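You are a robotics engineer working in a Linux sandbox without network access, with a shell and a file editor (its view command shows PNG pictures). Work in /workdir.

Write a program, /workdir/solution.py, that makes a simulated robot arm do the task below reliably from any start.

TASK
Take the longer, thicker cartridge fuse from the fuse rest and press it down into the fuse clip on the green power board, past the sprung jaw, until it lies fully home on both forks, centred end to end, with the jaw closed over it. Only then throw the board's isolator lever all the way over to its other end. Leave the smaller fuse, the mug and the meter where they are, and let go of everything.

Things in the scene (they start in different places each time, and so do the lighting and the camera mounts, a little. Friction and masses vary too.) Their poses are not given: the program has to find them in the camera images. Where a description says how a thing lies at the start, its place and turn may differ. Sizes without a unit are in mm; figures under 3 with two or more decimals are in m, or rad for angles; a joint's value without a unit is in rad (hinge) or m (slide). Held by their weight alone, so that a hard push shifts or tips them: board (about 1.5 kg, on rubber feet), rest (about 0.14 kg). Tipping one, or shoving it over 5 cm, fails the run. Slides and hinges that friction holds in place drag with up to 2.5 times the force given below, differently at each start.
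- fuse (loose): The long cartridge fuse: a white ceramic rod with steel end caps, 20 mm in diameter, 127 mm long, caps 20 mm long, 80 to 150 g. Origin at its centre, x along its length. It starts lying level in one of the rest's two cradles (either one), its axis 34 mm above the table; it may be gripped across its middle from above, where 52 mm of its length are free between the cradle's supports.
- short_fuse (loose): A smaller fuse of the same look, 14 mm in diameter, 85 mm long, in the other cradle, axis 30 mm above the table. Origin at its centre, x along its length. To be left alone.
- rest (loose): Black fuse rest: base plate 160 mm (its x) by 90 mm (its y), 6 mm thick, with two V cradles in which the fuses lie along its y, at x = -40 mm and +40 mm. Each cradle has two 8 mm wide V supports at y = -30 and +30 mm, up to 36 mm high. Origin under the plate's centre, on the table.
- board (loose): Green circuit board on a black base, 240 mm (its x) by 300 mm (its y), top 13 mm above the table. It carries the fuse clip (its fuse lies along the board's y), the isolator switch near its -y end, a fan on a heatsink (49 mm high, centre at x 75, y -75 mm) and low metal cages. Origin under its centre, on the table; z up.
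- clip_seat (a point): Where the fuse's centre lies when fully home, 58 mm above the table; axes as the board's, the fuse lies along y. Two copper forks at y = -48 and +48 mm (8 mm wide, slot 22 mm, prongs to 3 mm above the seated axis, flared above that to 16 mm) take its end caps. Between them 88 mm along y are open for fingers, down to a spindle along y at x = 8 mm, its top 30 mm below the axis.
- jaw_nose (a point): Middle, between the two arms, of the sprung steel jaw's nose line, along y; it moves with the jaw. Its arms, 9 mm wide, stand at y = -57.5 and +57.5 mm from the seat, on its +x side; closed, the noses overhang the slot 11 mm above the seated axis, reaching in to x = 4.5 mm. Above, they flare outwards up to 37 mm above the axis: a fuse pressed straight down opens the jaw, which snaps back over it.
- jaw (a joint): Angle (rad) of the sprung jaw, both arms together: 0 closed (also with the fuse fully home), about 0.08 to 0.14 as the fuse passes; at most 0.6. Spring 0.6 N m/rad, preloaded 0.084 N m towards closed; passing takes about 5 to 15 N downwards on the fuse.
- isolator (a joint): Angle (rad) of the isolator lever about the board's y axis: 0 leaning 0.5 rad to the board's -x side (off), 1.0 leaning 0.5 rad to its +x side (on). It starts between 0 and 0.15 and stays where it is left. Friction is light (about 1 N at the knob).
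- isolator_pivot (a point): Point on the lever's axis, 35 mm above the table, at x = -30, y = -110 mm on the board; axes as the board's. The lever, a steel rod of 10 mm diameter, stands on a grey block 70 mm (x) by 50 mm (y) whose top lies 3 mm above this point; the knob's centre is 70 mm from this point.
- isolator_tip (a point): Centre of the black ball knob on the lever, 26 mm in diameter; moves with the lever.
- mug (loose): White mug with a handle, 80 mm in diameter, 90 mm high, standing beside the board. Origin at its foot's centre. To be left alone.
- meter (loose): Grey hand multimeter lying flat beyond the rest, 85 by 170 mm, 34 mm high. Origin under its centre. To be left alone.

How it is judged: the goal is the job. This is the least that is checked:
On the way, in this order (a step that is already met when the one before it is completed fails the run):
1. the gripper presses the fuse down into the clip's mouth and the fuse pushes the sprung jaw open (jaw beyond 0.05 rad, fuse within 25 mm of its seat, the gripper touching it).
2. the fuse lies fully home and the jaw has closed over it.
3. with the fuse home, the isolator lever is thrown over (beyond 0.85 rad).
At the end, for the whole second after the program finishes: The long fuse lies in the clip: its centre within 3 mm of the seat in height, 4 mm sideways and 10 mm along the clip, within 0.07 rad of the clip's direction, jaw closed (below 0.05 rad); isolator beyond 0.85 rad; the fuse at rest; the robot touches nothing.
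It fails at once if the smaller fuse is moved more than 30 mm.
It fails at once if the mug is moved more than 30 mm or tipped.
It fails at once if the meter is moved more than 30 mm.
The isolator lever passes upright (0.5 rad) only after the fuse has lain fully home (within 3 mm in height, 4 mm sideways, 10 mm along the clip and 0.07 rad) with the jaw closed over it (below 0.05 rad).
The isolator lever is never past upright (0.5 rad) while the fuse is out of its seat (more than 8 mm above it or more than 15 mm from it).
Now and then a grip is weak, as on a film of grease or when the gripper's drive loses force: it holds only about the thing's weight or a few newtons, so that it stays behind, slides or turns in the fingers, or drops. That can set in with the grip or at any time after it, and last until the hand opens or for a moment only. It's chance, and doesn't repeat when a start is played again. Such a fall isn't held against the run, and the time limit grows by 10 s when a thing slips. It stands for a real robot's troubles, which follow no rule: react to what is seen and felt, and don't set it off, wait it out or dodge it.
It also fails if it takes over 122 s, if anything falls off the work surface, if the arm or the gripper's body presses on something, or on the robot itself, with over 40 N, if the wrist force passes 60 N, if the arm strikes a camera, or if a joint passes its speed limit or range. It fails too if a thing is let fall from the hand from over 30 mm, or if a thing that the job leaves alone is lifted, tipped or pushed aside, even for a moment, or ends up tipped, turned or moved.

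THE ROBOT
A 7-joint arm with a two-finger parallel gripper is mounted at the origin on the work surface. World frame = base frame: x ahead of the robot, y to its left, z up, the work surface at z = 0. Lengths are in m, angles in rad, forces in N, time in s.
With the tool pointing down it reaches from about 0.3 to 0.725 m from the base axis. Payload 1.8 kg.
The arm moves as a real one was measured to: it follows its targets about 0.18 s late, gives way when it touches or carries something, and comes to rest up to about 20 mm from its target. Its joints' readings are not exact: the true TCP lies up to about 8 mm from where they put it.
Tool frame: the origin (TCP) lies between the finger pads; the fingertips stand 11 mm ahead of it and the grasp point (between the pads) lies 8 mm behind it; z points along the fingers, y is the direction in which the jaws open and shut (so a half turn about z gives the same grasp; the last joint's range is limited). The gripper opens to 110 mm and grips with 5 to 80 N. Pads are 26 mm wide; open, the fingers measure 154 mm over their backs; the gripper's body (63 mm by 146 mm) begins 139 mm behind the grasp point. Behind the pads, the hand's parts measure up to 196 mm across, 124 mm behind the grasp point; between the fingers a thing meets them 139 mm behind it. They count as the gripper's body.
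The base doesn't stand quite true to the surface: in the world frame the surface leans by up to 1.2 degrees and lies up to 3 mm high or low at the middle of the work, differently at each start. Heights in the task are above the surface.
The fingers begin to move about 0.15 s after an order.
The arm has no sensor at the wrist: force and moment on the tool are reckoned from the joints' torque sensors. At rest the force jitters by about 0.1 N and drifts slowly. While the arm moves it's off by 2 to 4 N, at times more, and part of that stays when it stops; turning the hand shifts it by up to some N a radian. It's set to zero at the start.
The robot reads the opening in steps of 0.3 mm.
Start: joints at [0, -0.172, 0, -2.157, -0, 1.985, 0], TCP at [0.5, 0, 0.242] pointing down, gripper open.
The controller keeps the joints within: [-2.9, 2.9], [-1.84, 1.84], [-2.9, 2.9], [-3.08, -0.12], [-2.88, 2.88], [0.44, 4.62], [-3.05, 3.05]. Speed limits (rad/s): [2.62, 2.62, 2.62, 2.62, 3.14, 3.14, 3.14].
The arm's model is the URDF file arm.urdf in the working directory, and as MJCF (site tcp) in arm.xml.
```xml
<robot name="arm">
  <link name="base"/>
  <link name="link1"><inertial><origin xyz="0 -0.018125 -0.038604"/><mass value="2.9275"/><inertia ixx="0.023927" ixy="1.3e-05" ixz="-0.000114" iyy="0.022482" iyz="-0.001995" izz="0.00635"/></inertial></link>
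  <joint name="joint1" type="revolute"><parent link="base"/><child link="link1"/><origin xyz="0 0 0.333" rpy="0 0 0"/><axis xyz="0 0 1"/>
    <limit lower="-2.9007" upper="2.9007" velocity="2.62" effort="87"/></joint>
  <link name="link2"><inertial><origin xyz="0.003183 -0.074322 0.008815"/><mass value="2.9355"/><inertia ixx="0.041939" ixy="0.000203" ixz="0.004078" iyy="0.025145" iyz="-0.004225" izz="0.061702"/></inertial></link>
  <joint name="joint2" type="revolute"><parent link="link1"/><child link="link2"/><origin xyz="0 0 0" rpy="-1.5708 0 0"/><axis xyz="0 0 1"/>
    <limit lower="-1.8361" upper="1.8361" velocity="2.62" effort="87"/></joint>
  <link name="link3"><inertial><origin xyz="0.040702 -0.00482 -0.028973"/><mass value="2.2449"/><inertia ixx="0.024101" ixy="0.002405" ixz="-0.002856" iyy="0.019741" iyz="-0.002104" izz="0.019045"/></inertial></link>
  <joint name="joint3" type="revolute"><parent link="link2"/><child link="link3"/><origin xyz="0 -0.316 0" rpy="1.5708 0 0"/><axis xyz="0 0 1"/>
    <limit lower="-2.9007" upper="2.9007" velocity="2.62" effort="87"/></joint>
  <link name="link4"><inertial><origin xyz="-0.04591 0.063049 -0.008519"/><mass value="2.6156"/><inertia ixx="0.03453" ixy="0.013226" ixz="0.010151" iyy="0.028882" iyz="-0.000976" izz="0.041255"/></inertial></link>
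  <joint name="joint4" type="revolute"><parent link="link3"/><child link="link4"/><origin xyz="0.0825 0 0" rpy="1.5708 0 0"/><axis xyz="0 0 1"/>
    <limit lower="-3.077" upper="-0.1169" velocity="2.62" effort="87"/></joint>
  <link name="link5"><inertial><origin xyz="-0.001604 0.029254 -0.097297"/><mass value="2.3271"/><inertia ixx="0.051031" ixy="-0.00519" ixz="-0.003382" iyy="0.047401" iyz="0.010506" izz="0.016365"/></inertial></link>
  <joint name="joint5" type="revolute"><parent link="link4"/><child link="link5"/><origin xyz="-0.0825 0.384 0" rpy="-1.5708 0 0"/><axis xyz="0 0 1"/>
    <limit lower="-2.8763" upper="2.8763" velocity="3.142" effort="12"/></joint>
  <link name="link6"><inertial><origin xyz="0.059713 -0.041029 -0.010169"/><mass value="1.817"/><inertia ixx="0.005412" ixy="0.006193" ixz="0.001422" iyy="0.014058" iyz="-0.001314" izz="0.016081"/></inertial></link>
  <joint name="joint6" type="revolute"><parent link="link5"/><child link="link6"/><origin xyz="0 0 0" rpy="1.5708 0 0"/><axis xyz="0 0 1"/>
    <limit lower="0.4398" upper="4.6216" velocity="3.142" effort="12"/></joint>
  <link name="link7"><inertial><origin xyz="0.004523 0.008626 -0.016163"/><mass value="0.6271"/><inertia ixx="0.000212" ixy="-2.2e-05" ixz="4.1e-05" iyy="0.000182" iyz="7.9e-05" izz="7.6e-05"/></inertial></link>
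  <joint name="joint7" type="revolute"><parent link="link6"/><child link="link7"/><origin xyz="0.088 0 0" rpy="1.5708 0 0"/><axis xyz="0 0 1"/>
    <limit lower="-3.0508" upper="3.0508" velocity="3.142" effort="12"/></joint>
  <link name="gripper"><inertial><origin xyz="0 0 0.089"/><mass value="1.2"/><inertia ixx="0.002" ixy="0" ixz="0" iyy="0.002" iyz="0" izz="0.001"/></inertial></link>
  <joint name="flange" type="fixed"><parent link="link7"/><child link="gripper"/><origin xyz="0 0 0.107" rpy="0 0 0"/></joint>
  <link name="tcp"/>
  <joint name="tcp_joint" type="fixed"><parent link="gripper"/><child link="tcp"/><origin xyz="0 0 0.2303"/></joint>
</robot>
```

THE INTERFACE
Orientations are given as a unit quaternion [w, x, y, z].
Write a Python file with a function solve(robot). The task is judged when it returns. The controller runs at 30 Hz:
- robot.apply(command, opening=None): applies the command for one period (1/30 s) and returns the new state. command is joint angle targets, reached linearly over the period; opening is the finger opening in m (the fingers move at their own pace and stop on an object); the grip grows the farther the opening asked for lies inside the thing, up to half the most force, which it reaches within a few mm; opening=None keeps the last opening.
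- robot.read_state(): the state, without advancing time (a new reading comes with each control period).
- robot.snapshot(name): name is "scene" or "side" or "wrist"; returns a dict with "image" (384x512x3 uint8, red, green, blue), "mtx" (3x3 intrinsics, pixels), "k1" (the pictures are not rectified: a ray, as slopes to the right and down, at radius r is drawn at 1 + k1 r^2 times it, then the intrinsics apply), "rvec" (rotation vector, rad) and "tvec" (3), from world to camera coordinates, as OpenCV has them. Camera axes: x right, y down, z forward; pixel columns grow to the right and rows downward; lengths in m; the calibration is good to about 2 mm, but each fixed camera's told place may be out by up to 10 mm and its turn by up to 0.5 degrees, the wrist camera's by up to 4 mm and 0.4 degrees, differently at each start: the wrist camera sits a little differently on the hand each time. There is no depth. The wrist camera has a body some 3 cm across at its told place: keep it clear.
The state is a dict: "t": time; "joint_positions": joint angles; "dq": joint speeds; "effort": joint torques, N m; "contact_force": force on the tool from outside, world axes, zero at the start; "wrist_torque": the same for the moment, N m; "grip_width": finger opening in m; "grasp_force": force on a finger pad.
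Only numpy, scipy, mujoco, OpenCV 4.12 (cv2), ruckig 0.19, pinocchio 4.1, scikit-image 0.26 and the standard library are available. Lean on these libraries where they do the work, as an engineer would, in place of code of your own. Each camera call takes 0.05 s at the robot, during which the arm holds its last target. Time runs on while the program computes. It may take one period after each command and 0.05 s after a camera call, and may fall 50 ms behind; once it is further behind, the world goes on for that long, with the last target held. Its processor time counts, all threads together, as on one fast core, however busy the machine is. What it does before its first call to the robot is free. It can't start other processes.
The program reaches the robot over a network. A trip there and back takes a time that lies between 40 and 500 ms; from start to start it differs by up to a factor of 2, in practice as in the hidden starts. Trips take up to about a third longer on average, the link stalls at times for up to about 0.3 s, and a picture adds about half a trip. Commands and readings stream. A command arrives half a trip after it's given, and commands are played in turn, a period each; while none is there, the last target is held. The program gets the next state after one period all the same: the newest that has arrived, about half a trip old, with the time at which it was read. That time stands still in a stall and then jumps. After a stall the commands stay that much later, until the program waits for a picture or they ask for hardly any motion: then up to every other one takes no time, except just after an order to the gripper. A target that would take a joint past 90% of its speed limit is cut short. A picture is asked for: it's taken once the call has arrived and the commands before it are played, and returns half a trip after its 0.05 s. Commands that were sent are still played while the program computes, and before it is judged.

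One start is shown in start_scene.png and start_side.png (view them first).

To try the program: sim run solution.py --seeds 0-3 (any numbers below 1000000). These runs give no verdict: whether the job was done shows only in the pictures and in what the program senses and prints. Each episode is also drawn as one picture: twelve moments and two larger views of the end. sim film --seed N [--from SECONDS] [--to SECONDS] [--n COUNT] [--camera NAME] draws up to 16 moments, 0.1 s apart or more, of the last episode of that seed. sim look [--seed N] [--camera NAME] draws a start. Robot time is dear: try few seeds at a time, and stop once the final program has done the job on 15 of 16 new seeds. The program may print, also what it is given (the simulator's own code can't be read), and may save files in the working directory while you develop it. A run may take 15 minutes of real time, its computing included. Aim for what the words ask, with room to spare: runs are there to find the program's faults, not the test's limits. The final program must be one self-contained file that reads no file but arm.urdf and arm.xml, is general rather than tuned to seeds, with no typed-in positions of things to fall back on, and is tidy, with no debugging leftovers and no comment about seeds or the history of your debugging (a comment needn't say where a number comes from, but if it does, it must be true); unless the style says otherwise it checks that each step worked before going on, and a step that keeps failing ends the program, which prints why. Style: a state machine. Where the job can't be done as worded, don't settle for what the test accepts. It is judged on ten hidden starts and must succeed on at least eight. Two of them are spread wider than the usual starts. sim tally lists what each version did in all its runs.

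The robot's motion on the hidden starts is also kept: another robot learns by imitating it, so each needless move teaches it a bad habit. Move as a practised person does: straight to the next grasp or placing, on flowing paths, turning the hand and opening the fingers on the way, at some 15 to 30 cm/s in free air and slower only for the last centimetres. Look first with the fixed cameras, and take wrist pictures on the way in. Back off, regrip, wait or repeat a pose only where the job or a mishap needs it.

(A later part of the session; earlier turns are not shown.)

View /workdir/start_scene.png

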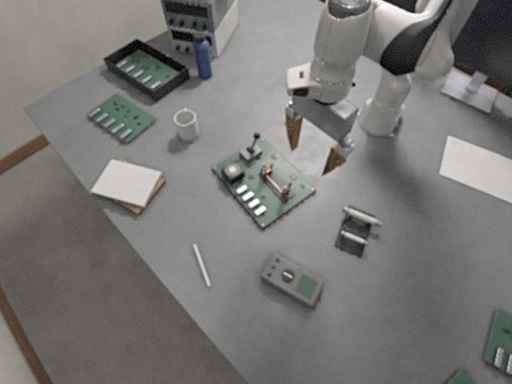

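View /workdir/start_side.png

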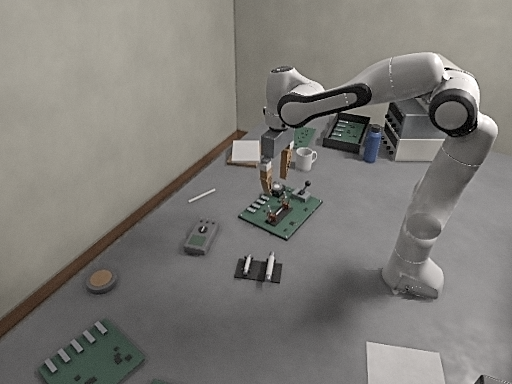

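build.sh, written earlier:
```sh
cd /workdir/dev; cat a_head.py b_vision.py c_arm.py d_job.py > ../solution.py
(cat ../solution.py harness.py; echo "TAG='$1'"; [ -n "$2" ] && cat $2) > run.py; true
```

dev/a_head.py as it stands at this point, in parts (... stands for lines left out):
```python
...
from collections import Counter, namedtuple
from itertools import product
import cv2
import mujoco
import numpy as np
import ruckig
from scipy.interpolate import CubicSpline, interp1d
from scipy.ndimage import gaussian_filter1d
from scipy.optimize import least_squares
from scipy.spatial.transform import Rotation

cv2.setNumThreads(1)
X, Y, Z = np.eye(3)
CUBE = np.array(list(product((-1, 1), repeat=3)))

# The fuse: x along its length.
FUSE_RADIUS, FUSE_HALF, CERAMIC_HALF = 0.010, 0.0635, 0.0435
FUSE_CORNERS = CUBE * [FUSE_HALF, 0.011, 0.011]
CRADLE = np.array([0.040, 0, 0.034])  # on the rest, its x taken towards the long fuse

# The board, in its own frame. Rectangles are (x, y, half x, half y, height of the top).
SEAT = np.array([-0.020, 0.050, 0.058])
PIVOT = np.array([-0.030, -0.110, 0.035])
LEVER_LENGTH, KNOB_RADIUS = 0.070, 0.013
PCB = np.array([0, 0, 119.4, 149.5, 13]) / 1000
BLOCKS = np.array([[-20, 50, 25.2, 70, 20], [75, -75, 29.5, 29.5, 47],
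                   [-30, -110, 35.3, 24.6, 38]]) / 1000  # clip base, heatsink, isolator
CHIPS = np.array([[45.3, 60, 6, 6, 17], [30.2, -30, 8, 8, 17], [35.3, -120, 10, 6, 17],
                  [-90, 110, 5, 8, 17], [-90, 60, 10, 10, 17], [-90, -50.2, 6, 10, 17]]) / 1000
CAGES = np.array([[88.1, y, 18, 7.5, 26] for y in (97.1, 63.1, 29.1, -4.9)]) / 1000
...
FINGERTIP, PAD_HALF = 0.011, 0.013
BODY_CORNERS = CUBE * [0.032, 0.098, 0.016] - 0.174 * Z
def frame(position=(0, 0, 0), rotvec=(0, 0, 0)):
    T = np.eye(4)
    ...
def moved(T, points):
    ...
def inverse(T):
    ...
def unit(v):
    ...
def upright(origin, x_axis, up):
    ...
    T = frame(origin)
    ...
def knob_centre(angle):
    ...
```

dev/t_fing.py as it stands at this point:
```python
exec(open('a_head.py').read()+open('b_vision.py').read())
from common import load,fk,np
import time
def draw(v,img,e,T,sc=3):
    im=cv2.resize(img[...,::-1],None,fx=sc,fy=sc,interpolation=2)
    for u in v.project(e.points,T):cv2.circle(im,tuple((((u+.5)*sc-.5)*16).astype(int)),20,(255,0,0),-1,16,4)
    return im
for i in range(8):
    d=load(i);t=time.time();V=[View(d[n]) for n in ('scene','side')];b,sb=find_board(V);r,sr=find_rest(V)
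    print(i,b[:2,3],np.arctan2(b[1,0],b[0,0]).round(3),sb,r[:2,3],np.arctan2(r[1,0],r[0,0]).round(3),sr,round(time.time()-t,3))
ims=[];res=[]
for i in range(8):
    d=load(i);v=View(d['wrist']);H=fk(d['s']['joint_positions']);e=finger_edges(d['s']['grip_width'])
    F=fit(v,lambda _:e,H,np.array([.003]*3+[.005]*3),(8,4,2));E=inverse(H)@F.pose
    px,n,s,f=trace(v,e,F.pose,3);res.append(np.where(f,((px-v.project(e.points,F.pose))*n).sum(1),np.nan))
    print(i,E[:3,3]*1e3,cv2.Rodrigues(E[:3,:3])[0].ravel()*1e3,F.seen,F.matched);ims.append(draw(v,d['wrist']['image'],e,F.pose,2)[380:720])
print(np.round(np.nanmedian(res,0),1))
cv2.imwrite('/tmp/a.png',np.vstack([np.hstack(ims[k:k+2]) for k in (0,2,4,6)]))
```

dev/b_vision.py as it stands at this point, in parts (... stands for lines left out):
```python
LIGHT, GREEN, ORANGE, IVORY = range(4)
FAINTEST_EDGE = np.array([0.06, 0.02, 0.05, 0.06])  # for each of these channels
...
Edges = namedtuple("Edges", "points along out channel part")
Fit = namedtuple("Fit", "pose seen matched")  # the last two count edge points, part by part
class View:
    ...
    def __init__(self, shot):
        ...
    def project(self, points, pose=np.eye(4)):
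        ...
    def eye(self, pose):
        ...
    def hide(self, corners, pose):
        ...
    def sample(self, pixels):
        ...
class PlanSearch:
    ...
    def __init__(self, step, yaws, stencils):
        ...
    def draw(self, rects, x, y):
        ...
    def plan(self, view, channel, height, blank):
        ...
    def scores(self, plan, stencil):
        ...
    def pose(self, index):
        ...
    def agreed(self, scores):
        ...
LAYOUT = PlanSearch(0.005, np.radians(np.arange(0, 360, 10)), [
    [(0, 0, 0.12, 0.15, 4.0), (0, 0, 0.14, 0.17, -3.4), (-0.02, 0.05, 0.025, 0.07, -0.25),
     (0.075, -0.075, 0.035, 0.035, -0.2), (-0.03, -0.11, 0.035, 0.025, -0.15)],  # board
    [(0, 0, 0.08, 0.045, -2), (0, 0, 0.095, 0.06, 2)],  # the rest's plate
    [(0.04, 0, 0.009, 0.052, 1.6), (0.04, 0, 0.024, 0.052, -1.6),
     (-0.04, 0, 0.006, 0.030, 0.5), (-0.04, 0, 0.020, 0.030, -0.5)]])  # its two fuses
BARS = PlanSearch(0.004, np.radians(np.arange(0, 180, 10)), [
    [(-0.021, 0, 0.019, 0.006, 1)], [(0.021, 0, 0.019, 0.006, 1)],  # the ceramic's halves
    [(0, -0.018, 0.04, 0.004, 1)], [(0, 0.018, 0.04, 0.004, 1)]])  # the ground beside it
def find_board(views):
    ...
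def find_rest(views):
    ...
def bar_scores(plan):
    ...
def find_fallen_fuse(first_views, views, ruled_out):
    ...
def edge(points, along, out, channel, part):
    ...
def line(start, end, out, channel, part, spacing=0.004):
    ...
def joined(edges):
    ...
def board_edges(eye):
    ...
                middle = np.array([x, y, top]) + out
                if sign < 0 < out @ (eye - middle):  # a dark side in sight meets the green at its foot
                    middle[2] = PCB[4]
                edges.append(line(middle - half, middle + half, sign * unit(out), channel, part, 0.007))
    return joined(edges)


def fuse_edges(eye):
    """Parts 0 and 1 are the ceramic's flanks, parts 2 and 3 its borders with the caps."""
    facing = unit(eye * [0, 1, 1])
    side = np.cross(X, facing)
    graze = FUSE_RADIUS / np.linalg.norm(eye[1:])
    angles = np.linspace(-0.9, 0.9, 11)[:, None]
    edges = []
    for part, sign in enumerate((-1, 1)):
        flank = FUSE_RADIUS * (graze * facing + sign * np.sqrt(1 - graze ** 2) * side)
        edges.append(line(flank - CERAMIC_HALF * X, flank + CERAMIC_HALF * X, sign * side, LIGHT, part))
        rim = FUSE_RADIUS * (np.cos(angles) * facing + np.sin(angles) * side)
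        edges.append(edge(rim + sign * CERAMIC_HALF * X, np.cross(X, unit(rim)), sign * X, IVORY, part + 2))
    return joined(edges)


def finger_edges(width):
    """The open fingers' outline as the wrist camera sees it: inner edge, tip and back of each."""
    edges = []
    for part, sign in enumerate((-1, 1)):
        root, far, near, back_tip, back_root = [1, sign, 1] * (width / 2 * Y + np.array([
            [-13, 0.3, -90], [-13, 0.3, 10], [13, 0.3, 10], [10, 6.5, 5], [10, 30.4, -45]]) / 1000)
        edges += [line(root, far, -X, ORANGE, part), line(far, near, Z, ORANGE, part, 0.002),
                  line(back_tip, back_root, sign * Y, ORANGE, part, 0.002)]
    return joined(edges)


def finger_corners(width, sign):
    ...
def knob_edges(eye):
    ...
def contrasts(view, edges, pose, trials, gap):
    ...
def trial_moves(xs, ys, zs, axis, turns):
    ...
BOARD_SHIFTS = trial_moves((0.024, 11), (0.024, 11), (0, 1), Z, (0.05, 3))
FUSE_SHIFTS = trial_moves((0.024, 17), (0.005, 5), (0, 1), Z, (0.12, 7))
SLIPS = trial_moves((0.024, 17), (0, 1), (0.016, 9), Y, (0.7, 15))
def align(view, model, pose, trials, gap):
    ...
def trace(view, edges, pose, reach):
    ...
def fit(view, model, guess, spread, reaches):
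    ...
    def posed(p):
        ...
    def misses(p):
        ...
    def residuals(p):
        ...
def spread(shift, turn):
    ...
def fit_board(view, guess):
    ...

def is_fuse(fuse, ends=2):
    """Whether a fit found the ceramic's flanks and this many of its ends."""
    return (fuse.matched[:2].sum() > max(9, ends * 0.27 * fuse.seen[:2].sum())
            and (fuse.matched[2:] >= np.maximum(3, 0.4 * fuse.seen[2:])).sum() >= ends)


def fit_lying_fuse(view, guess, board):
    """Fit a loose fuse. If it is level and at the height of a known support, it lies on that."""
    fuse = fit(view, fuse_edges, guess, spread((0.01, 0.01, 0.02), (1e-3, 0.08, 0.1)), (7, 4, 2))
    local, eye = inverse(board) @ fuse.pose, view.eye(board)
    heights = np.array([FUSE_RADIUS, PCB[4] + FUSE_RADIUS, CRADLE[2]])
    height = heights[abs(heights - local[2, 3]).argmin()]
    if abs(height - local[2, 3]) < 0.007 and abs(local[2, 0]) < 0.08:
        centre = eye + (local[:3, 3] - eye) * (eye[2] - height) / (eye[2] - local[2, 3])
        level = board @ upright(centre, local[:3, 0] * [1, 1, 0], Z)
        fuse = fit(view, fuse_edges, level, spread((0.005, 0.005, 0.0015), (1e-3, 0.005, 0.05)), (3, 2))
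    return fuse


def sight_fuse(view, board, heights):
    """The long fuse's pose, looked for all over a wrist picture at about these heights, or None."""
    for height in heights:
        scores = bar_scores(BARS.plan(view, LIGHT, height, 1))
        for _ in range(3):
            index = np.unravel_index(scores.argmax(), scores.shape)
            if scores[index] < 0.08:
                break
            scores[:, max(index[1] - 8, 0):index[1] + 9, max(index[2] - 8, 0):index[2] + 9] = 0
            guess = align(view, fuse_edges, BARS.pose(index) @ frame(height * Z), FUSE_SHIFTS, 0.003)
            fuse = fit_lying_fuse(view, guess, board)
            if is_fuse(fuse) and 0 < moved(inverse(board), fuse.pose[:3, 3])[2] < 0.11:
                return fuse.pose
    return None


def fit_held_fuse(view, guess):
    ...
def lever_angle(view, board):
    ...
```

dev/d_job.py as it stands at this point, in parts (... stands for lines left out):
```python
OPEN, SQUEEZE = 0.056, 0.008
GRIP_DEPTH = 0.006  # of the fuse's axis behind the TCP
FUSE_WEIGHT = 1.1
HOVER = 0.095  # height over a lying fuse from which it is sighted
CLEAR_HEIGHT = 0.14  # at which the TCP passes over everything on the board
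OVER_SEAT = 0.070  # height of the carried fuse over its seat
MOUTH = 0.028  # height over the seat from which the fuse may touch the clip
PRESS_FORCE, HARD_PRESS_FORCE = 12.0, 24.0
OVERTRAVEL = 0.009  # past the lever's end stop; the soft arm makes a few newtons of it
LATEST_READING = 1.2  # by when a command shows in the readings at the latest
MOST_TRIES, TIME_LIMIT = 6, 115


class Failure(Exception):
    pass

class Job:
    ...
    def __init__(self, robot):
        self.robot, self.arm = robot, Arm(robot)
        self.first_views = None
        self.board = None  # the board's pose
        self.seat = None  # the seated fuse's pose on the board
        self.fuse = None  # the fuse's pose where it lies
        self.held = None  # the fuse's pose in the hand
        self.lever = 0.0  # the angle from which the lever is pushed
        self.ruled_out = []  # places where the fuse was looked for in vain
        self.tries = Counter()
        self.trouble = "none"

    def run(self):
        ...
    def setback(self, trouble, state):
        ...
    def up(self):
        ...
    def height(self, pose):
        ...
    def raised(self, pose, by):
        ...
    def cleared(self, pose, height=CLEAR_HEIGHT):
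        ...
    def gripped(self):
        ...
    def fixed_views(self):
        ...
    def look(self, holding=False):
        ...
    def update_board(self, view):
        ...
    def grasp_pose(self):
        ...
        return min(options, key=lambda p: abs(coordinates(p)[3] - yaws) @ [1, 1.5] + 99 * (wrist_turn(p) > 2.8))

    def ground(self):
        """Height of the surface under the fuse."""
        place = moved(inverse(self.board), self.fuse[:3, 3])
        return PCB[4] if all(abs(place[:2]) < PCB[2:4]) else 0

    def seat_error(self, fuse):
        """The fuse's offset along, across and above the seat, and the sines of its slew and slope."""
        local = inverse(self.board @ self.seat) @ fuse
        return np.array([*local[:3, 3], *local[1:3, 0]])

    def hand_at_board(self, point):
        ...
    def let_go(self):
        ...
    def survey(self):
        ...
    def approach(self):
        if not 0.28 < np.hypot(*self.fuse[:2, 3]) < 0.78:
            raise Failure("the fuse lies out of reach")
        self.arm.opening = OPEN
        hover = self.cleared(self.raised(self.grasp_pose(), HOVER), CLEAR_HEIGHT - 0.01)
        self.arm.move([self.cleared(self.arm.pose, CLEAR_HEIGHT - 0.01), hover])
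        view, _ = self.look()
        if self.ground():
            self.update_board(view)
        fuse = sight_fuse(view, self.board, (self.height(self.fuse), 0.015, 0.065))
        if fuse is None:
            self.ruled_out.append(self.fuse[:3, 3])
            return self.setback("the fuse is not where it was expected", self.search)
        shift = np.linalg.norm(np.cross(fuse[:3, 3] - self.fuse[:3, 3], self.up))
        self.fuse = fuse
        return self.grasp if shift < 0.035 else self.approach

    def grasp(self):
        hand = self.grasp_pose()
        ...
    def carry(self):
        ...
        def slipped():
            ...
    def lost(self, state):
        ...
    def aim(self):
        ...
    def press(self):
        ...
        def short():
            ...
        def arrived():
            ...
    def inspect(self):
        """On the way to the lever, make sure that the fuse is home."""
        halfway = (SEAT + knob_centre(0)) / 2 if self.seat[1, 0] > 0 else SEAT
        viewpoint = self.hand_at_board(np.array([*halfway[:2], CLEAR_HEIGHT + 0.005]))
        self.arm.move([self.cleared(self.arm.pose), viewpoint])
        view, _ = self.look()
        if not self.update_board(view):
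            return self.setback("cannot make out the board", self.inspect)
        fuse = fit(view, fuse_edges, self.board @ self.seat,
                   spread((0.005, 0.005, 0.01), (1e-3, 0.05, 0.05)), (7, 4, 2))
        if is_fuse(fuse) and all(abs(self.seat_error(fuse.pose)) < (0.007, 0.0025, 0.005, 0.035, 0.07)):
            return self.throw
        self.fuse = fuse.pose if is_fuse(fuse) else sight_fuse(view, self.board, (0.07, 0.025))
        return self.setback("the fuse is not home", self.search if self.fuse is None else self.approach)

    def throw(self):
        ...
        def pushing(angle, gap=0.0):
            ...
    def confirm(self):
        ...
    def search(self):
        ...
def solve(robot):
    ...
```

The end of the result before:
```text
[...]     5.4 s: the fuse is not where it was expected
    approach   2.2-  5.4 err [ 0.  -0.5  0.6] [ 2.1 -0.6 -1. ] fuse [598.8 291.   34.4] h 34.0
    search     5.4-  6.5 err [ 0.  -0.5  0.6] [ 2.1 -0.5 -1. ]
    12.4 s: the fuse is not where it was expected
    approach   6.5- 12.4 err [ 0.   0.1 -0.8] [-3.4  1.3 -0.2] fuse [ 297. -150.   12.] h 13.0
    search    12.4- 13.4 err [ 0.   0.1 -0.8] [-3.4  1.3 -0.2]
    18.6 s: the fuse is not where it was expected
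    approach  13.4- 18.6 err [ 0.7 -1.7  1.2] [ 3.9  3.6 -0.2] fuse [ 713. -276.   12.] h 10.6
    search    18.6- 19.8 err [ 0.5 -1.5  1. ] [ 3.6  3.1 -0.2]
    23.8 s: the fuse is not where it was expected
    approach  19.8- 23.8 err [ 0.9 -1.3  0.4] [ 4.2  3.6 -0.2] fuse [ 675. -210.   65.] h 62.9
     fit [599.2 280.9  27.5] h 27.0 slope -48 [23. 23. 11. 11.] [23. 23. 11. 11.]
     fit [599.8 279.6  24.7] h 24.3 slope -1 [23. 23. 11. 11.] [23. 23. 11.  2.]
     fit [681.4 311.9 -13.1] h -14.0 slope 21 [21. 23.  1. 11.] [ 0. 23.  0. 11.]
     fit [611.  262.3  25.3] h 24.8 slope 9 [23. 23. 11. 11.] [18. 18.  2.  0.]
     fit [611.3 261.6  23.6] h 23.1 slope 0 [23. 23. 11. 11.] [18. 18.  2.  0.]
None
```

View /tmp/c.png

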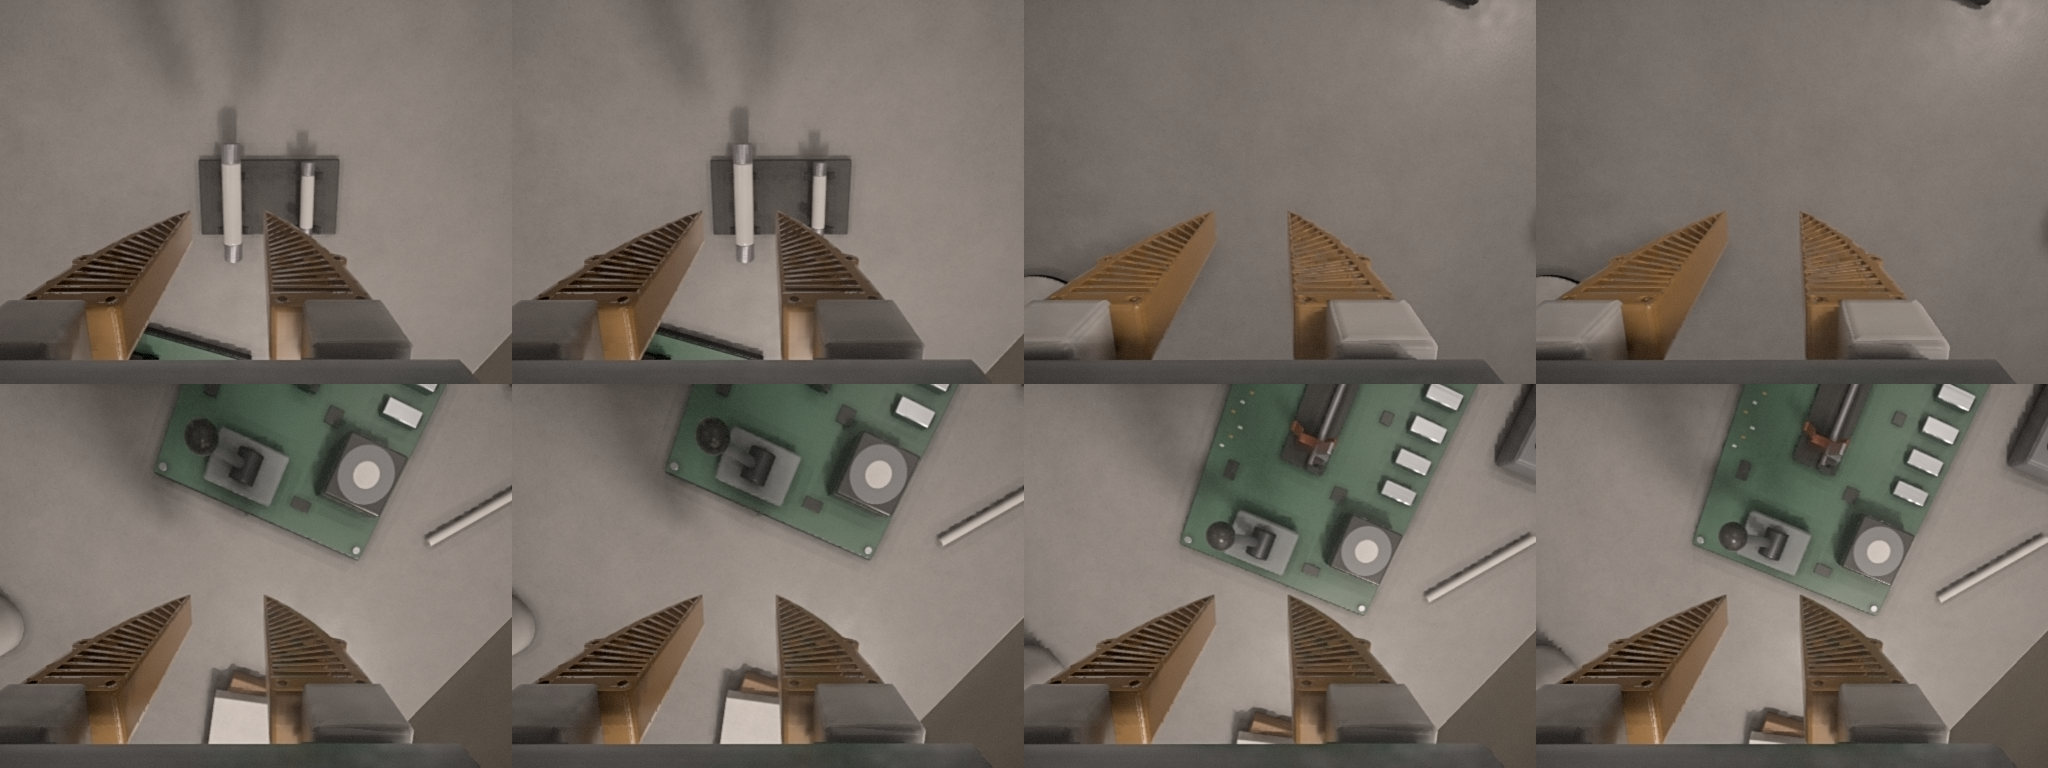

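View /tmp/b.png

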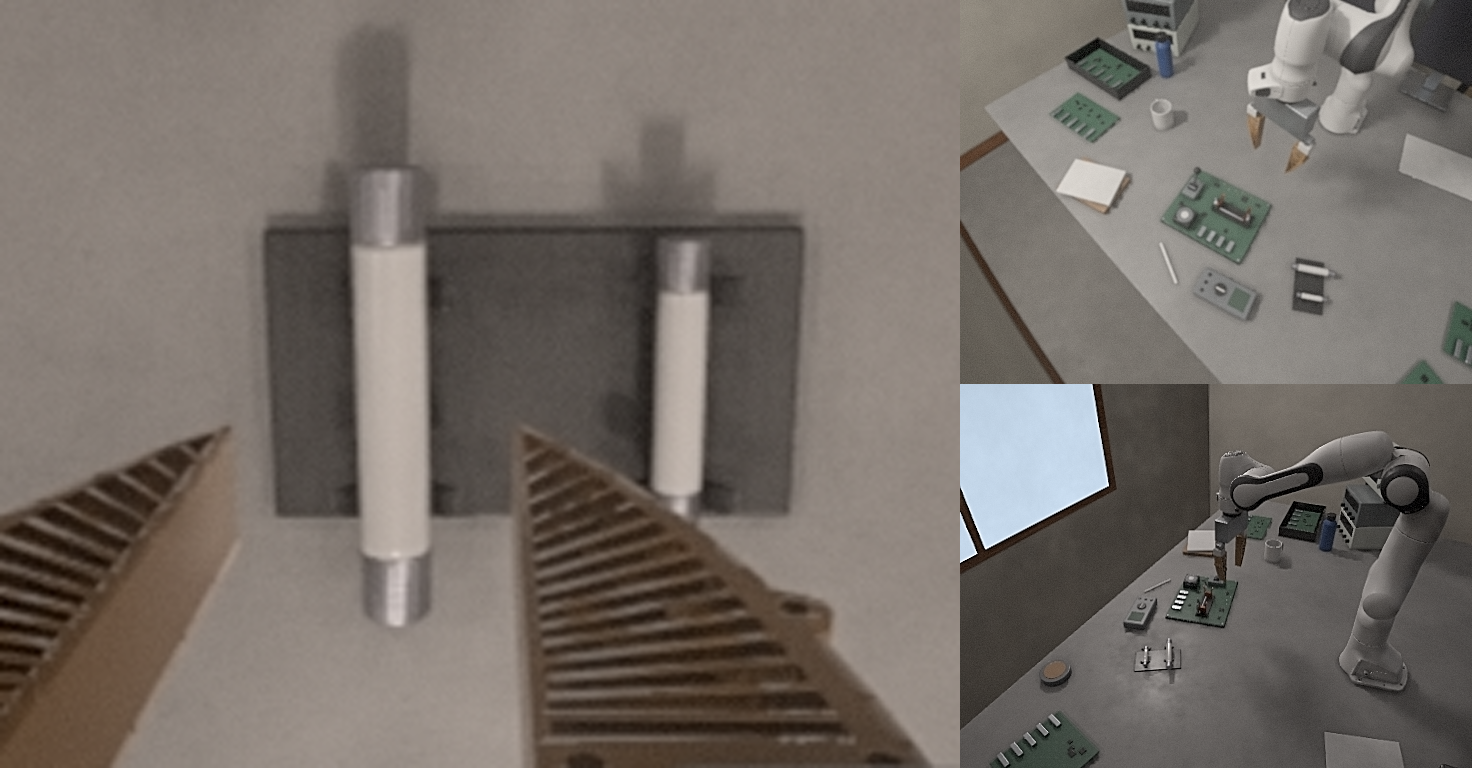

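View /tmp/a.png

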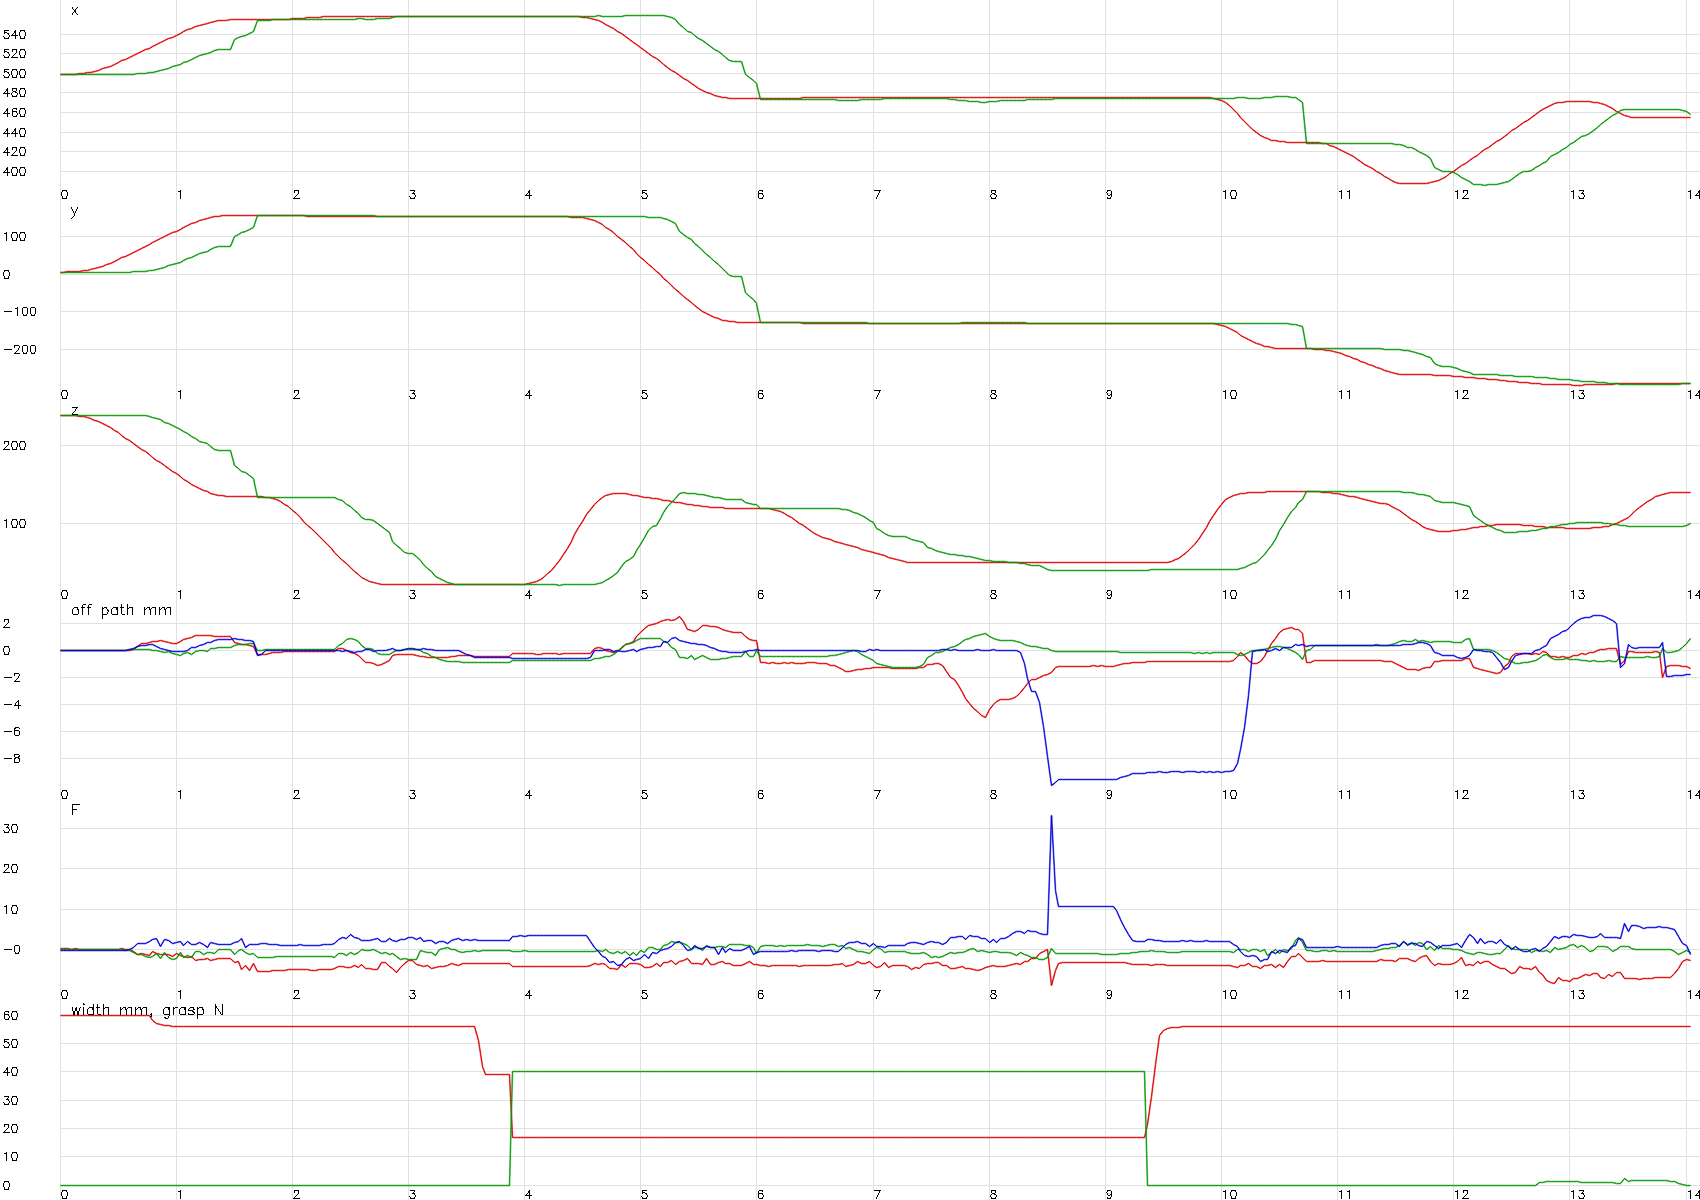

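```bash
cd /workdir/dev; cat > t_h.py <<'E'
exec(open('replay.py').read());import glob
cases=[]
for f in sorted(glob.glob('data/[bc]_*.pkl')):
    d,j=job(f)
    for k,e in enumerate(d['ev']):
        if e[0]=='approach' and k==1:
            at(d,j,k);v,h=j.look();F=e[4]['fuse'] if '49875' not in f else frame((.5992,.2809,.034))@frame(rotvec=cv2.Rodrigues(e[4]['fuse'][:3,:3])[0]);B=[x for x in d['ev'] if x[0]=='survey'][0][4]['board'];cases.append((v,F,B,.034))
        if e[0]=='inspect':
            at(d,j,k);v,h=j.look();cases.append((v,e[4]['board']@e[4]['seat'],e[4]['board'],.058))
for R_,C_ in ((.01,.0435),(.01,.043),(.0097,.043),(.0095,.043)):
    FUSE_RADIUS,CERAMIC_HALF=R_,C_;o={.034:[],.058:[]}
    for v,F,B,h in cases:
        r=fit(v,fuse_edges,F,spread((0.01, 0.01, 0.02), (1e-3, 0.08, 0.1)), (7, 4, 2));L=inverse(B)@r.pose;e=fuse_edges(v.eye(r.pose));px,n,s,fd=trace(v,e,r.pose,2);m=((px-v.project(e.points,r.pose))*n).sum(1)
        o[h].append([(L[2,3]-h)*1e3,L[2,0]*1e3*np.sign(r.pose[1,0]),np.median(m[fd&(e.part<2)])*10])
    print(R_,C_)
    for h in o:print(np.array(o[h]).T)
E
python t_h.py
```

```text
0.01 0.0435
[[ -4.5  -2.9  -5.9  -9.5  -5.9  -7.   -5.5  -6.9  -2.6  -5.7]
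 [-41.8 -51.1 -71.5 -54.3 -14.9 -46.  -76.5 -49.5 -37.1 -24.6]
 [ -1.1  -0.5  -1.4  -0.7  -0.1  -0.8  -1.   -0.8  -0.5  -0.4]]
[[ -0.3   1.2  -0.4  -1.2   0.7  -0.2  -0.2   1.8   0.1]
 [ -1.6 -44.9  -0.7 -20.1 -38.  -27.1  12.9 -24.1  -5.5]
 [ -1.5   0.9  -0.9   1.2   1.    0.8  -1.9   1.6   0.3]]
0.01 0.043
[[ -2.6  -1.2  -3.6  -7.9  -4.6  -6.1  -3.7  -5.7  -1.3  -4.3]
 [-60.7 -75.2 -85.5 -76.9 -38.7 -70.3 -97.3 -74.6 -60.2 -49.1]
 [ -1.5  -0.9  -1.8  -1.   -0.5  -0.8  -1.6  -1.2  -0.9  -0.8]]
[[  2.7   3.9   2.3   1.5   3.7   2.5   2.8   4.6   2.8]
 [  3.5 -30.9   5.2  -5.  -32.9 -16.3   7.9 -22.2   1.1]
 [ -2.7   0.   -2.    0.6   0.5   0.2  -2.5   0.1  -0.5]]
0.0097 0.043
[[  2.9   4.2   0.8  -2.5   1.    0.1   1.7   0.2   5.2   2.5]
 [  0.3 -18.3 -30.5 -18.   22.5 -16.6 -34.4  -8.4   4.7  26. ]
 [ -0.3  -0.1  -0.6  -0.    0.2  -0.2  -0.4  -0.1  -0.1   0.1]]
[[  4.    6.2   4.1   4.5   4.6   4.2   3.8   6.6   5.1]
 [ -7.9 -81.1   8.9 -91.9 -54.  -41.4  23.  -66.2 -36. ]
 [ -0.3   3.2   0.3   2.3   1.8   1.5  -0.6   2.7   1.6]]
0.0095 0.043
[[ 6.   8.7  4.8  2.3  5.9  4.4  6.2  5.2  9.8  7.2]
 [24.8 25.6 16.8 28.6 69.2 25.2 11.2 41.2 46.2 72. ]
 [ 0.5  0.2  0.2  0.3  0.6  0.2 -0.1  0.2  0.3  0.5]]
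[[   5.1    8.7    5.1    8.3    4.4    3.7    4.9    9.1    8.2]
 [ -33.4 -147.2   11.5 -166.    -7.8    9.5   -5.  -140.4 -111.2]
 [   1.4    3.7    1.5    2.8    2.5    1.4    1.6    3.7    2.5]]
```

```bash
cd /workdir/dev; python - <<'E'
s=open('a_head.py').read()
s=s.replace("FUSE_RADIUS, FUSE_HALF, CERAMIC_HALF = 0.010, 0.0635, 0.0435\n","FUSE_RADIUS, FUSE_HALF = 0.010, 0.0635\nCERAMIC_RADIUS, CERAMIC_HALF = 0.0098, 0.0435  # as it looks: its flanks fade into shade\n")
open('a_head.py','w').write(s)
s=open('b_vision.py').read()
a=s.index("def fuse_edges");b=s.index("def finger_edges");s=s[:a]+s[a:b].replace("FUSE_RADIUS","CERAMIC_RADIUS")+s[b:]
a=s.index("def fit_lying_fuse");b=s.index("def sight_fuse");s=s[:a]+'''def fit_lying_fuse(view, guess):
    """The pose of a loose fuse near the guess, or None."""
    fuse = fit(view, fuse_edges, guess, spread((0.01, 0.01, 0.02), (1e-3, 0.03, 0.1)), (7, 4, 2))
    return fuse.pose if is_fuse(fuse) else None


'''+s[b:]
s=s.replace('''            fuse = fit_lying_fuse(view, guess, board)
            if is_fuse(fuse) and 0 < moved(inverse(board), fuse.pose[:3, 3])[2] < 0.11:
                return fuse.pose''','''            fuse = fit_lying_fuse(view, guess)
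            if fuse is not None and -0.01 < moved(inverse(board), fuse[:3, 3])[2] < 0.11:
                return fuse''')
open('b_vision.py','w').write(s)
s=open('d_job.py').read()
s=s.replace('''    def seat_error(''','''    def settle(self, view):
        """One picture tells height only roughly: move the fuse along the rays onto its support."""
        in_cradle = np.linalg.norm((self.fuse[:3, 3] - self.cradle)[:2]) < 0.025
        height = CRADLE[2] if in_cradle else self.ground() + FUSE_RADIUS
        if self.height(self.fuse) < height + 0.008:
            eye = view.eye(self.board)
            rays = moved(inverse(self.board) @ self.fuse, [-CERAMIC_HALF * X, CERAMIC_HALF * X]) - eye
            back, front = eye + rays * (height - eye[2]) / rays[:, 2:]
            self.fuse = self.board @ upright((back + front) / 2, front - back, Z)

    def seat_error(''')
s=s.replace('''        self.fuse = fuse
        return self.grasp if''','''        self.fuse = fuse
        if not self.tries["grasp"]:
            self.cradle = fuse[:3, 3]
        self.settle(view)
        return self.grasp if''')
s=s.replace("        self.held = None ","        self.cradle = None  # where the fuse's centre was at the start\n        self.held = None ")
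a=s.index("        fuse = fit(view, fuse_edges, self.board @ self.seat");b=s.index('        return self.setback("the fuse is not home"')
s=s[:a]+'''        self.fuse = fit_lying_fuse(view, self.board @ self.seat)
        if self.fuse is None:
            self.fuse = sight_fuse(view, self.board, (0.07, 0.025))
        if self.fuse is not None and all(abs(self.seat_error(self.fuse)) < HOME_TOLERANCE):
            return self.throw
'''+s[b:]
s=s.replace("and the sines of its slew and slope","and the sine of its slew").replace("*local[1:3, 0]])","local[1, 0]])").replace("slew, _ =","slew =")
s=s.replace("LATEST_READING =","HOME_TOLERANCE = np.array([0.007, 0.003, 0.0055, 0.035])  # see seat_error\nLATEST_READING =")
open('d_job.py','w').write(s)
E
cat > faults.py <<'E'
def fault(a, o):
    k = int(round(SHOTS[0][2]['tvec'][0]*1e5)); state, tick = PLAN.get(k, PLAN.get(None))
    if CUR[0] == state and JOB[0].tries[state] == 1 and o == SQUEEZE:
        n = len(LOG) - N0[0]
        if state == 'press' and n >= tick: return .0199
        if tick <= n < tick + 14: return .0215
    return o
PLAN = {48056: ('carry', 0), 49520: ('carry', 30), 50576: ('carry', 48), 48370: ('press', 22), 49875: ('carry', 38), 52436: ('carry', 68), 45039: ('carry', 18)}
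E
sh build.sh f faults.py; cd ..; sim run dev/run.py --seeds 8-14 > /tmp/out; grep -vE "^    (survey|throw|confirm)|drawn" /tmp/out | cut -c1-130; grep drawn /tmp/out
```

```text
seed 8: ran (37.2 s, 2.62 s of it while the program computed)
  peaks (forces smoothed over 0.04 s; joint_speed as a share of its limit): {'wrist_N': 2.75, 'joint_speed': 0.35}
  printed:
    approach   2.2-  4.9 err [0.3 0.  0.3] [-0.2 -0.2 -0.5] fuse [578.5 239.7  38.6] h 34.0
    grasp      4.9-  6.9 err [0.  0.  0.4] [-0.4 -0.4 -0.3] held [-0.   0.  -6.4] [0. 0.]
    8.7 s: the fuse slipped out of the hand
    carry      6.9-  8.7 err [58.4 25.6 -5.2] [-2.2  0.7 86.8]
    search     8.7-  9.4 err [-0.3 -1.2 -0.8] [ 0.9 -0.1 -0.2]
    13.7 s: the fuse is not where it was expected
    approach   9.4- 13.7 err [-0.3 -0.3 -0.5] [-1.2 -0.4 -0.1] fuse [ 349. -182.   35.] h 33.3
    search    13.7- 14.7 err [-0.3 -0.4 -0.5] [-1.2 -0.4 -0.1]
    18.8 s: the fuse is not where it was expected
    approach  14.7- 18.8 err [ 0.2 -1.6  1. ] [ 4.6  2.3 -0.8] fuse [ 601. -232.   35.] h 34.6
    search    18.8- 19.8 err [ 0.1 -1.5  0.9] [ 4.4  2.  -0.8]
    22.9 s: the fuse is not where it was expected
    approach  19.8- 22.9 err [ 0.3 -1.6  0.8] [ 4.5  2.  -0.1] fuse [ 617. -272.   12.] h 11.6
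    search    22.9- 23.9 err [ 0.2 -1.4  0.9] [ 4.4  2.  -0.2]
    27.6 s: the fuse is not where it was expected
    approach  23.9- 27.6 err [ 0.6 -1.7  0.2] [ 5.5  1.4 -0.6] fuse [ 581. -188.   65.] h 64.7
    search    27.6- 28.5 err [ 0.6 -1.7  0.3] [ 5.4  1.5 -0.6]
    32.9 s: the fuse is not where it was expected
    approach  28.5- 32.9 err [-0.1 -0.4 -0.4] [-0.3 -0.5  0.9] fuse [ 305. -216.   12.] h 10.5
    search    32.9- 33.8 err [-0.1 -0.5 -0.4] [-0.6 -0.5  0.9]
    Stopped: 'approach' keeps failing; last trouble: the fuse is not where it was expected
    log f_48056
seed 9: ran (32.93 s, 0.38 s of it while the program computed)
  peaks (forces smoothed over 0.04 s; joint_speed as a share of its limit): {'wrist_N': 13.38, 'joint_speed': 0.34}
  printed:
    approach   2.5-  5.6 err [ 0.2 -0.7  0.5] [ 2.8 -0.5 -0.8] fuse [476.3 269.1  30.9] h 34.0
    grasp      5.6-  7.7 err [ 0.2 -0.8  0.7] [ 2.  -0.8 -1.5] held [-0.2  0.  -6.7] [0. 0.]
    carry      7.7- 10.0 err [95.9 -4.4 -7.4] [ -0.3  -0.6 -74.9]
    11.0 s: the fuse slipped out of the hand
    aim       10.0- 11.0 err [-0.5 -0.  -1.5] [ 0.3 -1.  -0.2] held [-0.2  0.  -6.7] [0. 0.] board [ 586.2 -103.1    0.4] [-11.4  
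    search    11.0- 11.9 err [-0.2 -0.9  0.8] [ 4.4  0.2 -0.3]
    approach  11.9- 16.2 err [ 0.8 -1.2 -0.2] [ 2.5 -0.2 -0.6] fuse [513.1 101.4   8.6] h 10.0
    grasp     16.2- 18.6 err [ 0.1 -1.2  0.8] [ 3.  -0.5 -1.8] held [-0.1  0.   3.2] [0. 0.]
    carry     18.6- 20.3 err [110.2  -8.   -4.6] [  2.1   0.9 -88.1]
    aim       20.3- 21.3 err [-0.3 -1.   0.9] [ 3.5 -0.3 -0.3] held [-0.1  0.   2.6] [-1.4  2. ] board [ 588.3 -103.4   -0.4] [ -6
    press     21.3- 24.7 err [-0.8 -1.  -0.2] [ 1.4 -0.   0.2]
       seat error [-0.5  1.1  0.8 -3.2]
    inspect   24.7- 26.9 err [-0.  -1.   0.7] [ 3.6  0.5 -0.2] board [ 588.3 -103.1    0.4] [ -9.4  15.3 194.9]
       lever 1.0199999999999994
    31.3 s: the fuse is home and the isolator is on
    log f_49520
seed 10: ran (19.07 s, 0.26 s of it while the program computed)
  peaks (forces smoothed over 0.04 s; joint_speed as a share of its limit): {'wrist_N': 5.0, 'joint_speed': 0.41}
  printed:
    approach   2.1-  4.7 err [ 0.  -0.2  0.3] [ 1.  -0.6 -1.1] fuse [525.7 129.   37. ] h 34.0
    grasp      4.7-  6.8 err [-0.8 -0.2  0.5] [ 0.6 -1.  -0. ] held [ 0.8  0.  -6.5] [0. 0.]
    carry      6.8-  8.9 err [ 42.1 -44.5  -5.2] [ -1.5   0.2 -35. ]
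    aim        8.9-  9.7 err [-0.6  0.5 -1.9] [-1.5 -0.4  0.2] held [ 24.7   0.2 -23.6] [   0.3 -347.7] board [ 686.4 -157.6   -1.
    11.1 s: the fuse slipped out of the hand
    press      9.7- 11.1 err [ -2.8   0.5 -18.2] [-1.8 39.2 -0.5]
       seat error [-1.1  0.6  2.9 -2.3]
    inspect   11.1- 13.3 err [-0.4 -0.6 -0.1] [ 2.1  0.8 -0. ] board [ 686.2 -157.6   -1.5] [   2.5    7.  -245.2]
       lever 1.0099999999999993
    17.5 s: the fuse is home and the isolator is on
    log f_50576
seed 11: ran (20.42 s, 0.19 s of it while the program computed)
  peaks (forces smoothed over 0.04 s; joint_speed as a share of its limit): {'wrist_N': 8.86, 'joint_speed': 0.26}
  printed:
    approach   1.7-  4.5 err [ 0.5  0.4 -0.4] [-2.1  1.2 -3.2] fuse [365.9 290.6  28.2] h 34.0
    grasp      4.5-  6.5 err [ 0.5  0.  -0. ] [-2.3  1.3 -1.2] held [-0.5  0.  -6. ] [0. 0.]
    carry      6.5-  8.8 err [ 43.6 -28.8  -3.5] [-0.9 -0.1 10.2]
    aim        8.8-  9.6 err [-0.4 -0.3  0.1] [ 1.6 -0.8  0.1] held [-0.6  0.2 -5.3] [ 0.  -2.4] board [ 463.2 -110.4   -4.9] [  -
    press      9.6- 12.8 err [-0.8  1.5 10.8] [-5.6 -1.6 -1.1]
       seat error [-1.5 -0.5 -0.9  6. ]
    inspect   12.8- 14.7 err [-0.2 -0.7 -0.4] [ 0.  -0.4  0. ] board [ 463.2 -110.2   -4.9] [  -8.2   -4.4 -331.1]
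       lever 0.9999999999999994
    18.9 s: the fuse is home and the isolator is on
    log f_48370
seed 12: ran (17.34 s, 0.05 s of it while the program computed)
  peaks (forces smoothed over 0.04 s; joint_speed as a share of its limit): {'wrist_N': 2.85, 'joint_speed': 0.23}
  printed:
    approach   2.3-  5.4 err [ 0.3 -0.   0.2] [-0.1 -0.5 -0.6] fuse [402.9 288.4  31.5] h 34.0
    grasp      5.4-  7.6 err [ 0.6 -0.7  0.4] [-1.3 -0.3 -1.4] held [-0.6  0.  -6.4] [0. 0.]
    carry      7.6- 10.2 err [ 82.  -67.7  -5.6] [ -1.5  -0.  -51.4]
    11.2 s: cannot make out the fuse in the hand
    aim       10.2- 11.2 err [-0.5  0.9 -1.8] [-1.6 -0.2  0.4] held [-0.6  0.  -6.4] [0. 0.] board [ 620.8 -176.4    2.9] [  -3.5 
    12.1 s: cannot make out the fuse in the hand
    aim       11.2- 12.1 err [-0.4  0.8 -1.8] [-1.5 -0.2  0.3] held [-0.6  0.  -6.4] [0. 0.] board [ 620.8 -176.4    2.9] [  -3.5 
    13.0 s: cannot make out the fuse in the hand
    aim       12.1- 13.0 err [-0.4  0.9 -1.8] [-1.5 -0.2  0.4] held [-0.6  0.  -6.4] [0. 0.] board [ 620.8 -176.4    2.9] [  -3.5 
    14.0 s: cannot make out the fuse in the hand
    aim       13.0- 14.0 err [-0.4  0.9 -1.8] [-1.5 -0.2  0.4] held [-0.6  0.  -6.4] [0. 0.] board [ 620.8 -176.4    2.9] [  -3.5 
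    14.9 s: cannot make out the fuse in the hand
    aim       14.0- 14.9 err [-0.4  0.9 -1.8] [-1.5 -0.1  0.4] held [-0.6  0.  -6.4] [0. 0.] board [ 620.8 -176.4    2.9] [  -3.5 
    15.8 s: cannot make out the fuse in the hand
    aim       14.9- 15.8 err [-0.4  0.9 -1.8] [-1.5 -0.2  0.4] held [-0.6  0.  -6.4] [0. 0.] board [ 620.8 -176.4    2.9] [  -3.5 
    Stopped: 'aim' keeps failing; last trouble: cannot make out the fuse in the hand
    log f_52436
seed 13: ran (36.13 s, 0.39 s of it while the program computed)
  peaks (forces smoothed over 0.04 s; joint_speed as a share of its limit): {'wrist_N': 22.8, 'joint_speed': 0.21}
  printed:
    approach   1.6-  4.4 err [0.6 0.1 0.1] [-1.4  0.4 -0.7] fuse [463.9 355.   39.3] h 34.0
    grasp      4.4-  6.4 err [0.1 0.4 0.4] [-1.4  0.4 -0.3] held [-0.1  0.  -6.4] [0. 0.]
    8.7 s: the fuse slipped out of the hand
    carry      6.4-  8.7 err [ 54.5 -24.9  -4.5] [-3.6  0.9 14.3]
    search     8.7-  9.4 err [-0.3  0.2 -0.1] [ 1.2 -0.7 -0.2]
    approach   9.4- 13.4 err [ 0.9 -0.  -0.1] [-1.6  0.7 -0.6] fuse [522.  304.3  14.5] h 10.0
    17.4 s: no firm grip on the fuse
    grasp     13.4- 17.4 err [  4.6   2.8 -18. ] [-12.3  16.8  -2. ] held [-0.1  0.  -6.4] [0. 0.]
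    approach  17.4- 19.2 err [ 1.5  0.1 -1.1] [-1.9  2.  -1. ] fuse [509.4 307.9  14.6] h 10.0
    23.3 s: no firm grip on the fuse
    grasp     19.2- 23.3 err [  8.2   6.8 -22.5] [-25.   22.9  -2.8] held [-0.1  0.  -6.4] [0. 0.]
    approach  23.3- 25.2 err [ 0.4  1.  -1.4] [-2.4  0.8 -0. ] fuse [523.1 310.3  14.5] h 10.0
    grasp     25.2- 27.3 err [  3.5   5.2 -16.5] [-16.5  11.6   0.9] held [-3.8  0.  20.4] [0. 0.]
    28.0 s: the fuse slipped out of the hand
    carry     27.3- 28.0 err [  4.5   7.1 -14.9] [-21.9  15.4  -1. ]
    approach  28.0- 29.6 err [ 0.7  0.5 -0.9] [-1.8  0.6 -0.5] fuse [485.6 313.7  14.8] h 10.0
    approach  29.6- 31.0 err [ 0.4 -0.2 -0.3] [-0.9 -0.2 -0.6] fuse [486.5 313.6  14.8] h 10.0
    grasp     31.0- 33.1 err [  4.1   5.2 -14.1] [-16.4  13.1  -1. ] held [-4.4  0.  18. ] [0. 0.]
    34.4 s: the fuse slipped out of the hand
    carry     33.1- 34.4 err [36.7 -8.8 21.7] [-3.8  2.1 -8.2]
    Stopped: 'approach' keeps failing; last trouble: the fuse slipped out of the hand
    log f_45039
seed 14: ran (33.51 s, 0.48 s of it while the program computed)
  peaks (forces smoothed over 0.04 s; joint_speed as a share of its limit): {'wrist_N': 14.03, 'joint_speed': 0.51}
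  printed:
    approach   2.2-  5.5 err [ 0.  -0.5  0.6] [ 2.2 -0.5 -1. ] fuse [598.6 283.   34.4] h 34.0
    grasp      5.5-  7.6 err [ 0.3 -0.9  0.7] [ 2.7 -0.3 -0.6] held [-0.3  0.  -6.8] [0. 0.]
    carry      7.6-  9.8 err [110.3  20.6  -6.7] [   2.9   -1.6 -120.1]
    10.8 s: the fuse slipped out of the hand
    aim        9.8- 10.8 err [ 0.8 -0.1 -1.6] [-0.   4.7  1.5] held [-0.3  0.  -6.8] [0. 0.] board [651.1 -62.7   0.9] [ -1.3  -5.
    search    10.8- 11.8 err [ 0.9 -0.7  1. ] [3.1 5.6 1.5]
    approach  11.8- 16.6 err [ 1.4  0.3 -0.2] [-2.1  3.2  0.1] fuse [595.5 208.2  10.5] h 10.0
    grasp     16.6- 19.0 err [ 1.1  0.7 -0.6] [-2.7  3.3 -0.7] held [-1.1  0.   4.6] [0. 0.]
    carry     19.0- 21.1 err [100.9  15.7  -4.6] [ -0.5   0.2 511.9]
    aim       21.1- 22.1 err [-0.3 -0.3  0.4] [ 1.1 -0.1 -0.5] held [-1.3  0.1  6.7] [-0.7 -3.1] board [653.1 -65.    0.8] [ -8.6 
    press     22.1- 25.3 err [-0.9 -0.3 -2. ] [-0.  -1.9  0. ]
       seat error [-0.8  0.3  0.7 -0.8]
    inspect   25.3- 27.4 err [-0.  -0.9  0.7] [ 3.3  0.7 -0. ] board [652.7 -65.1   0.6] [ -9.5 -10.9 252.8]
       lever 1.0199999999999994
    31.9 s: the fuse is home and the isolator is on
    log f_49875
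7 run
seed 8 drawn, picture: /workdir/pics/film_32_8.png
seed 9 drawn, picture: /workdir/pics/film_32_9.png
seed 10 drawn, picture: /workdir/pics/film_32_10.png
seed 11 drawn, picture: /workdir/pics/film_32_11.png
seed 12 drawn, picture: /workdir/pics/film_32_12.png
seed 13 drawn, picture: /workdir/pics/film_32_13.png
seed 14 drawn, picture: /workdir/pics/film_32_14.png
```

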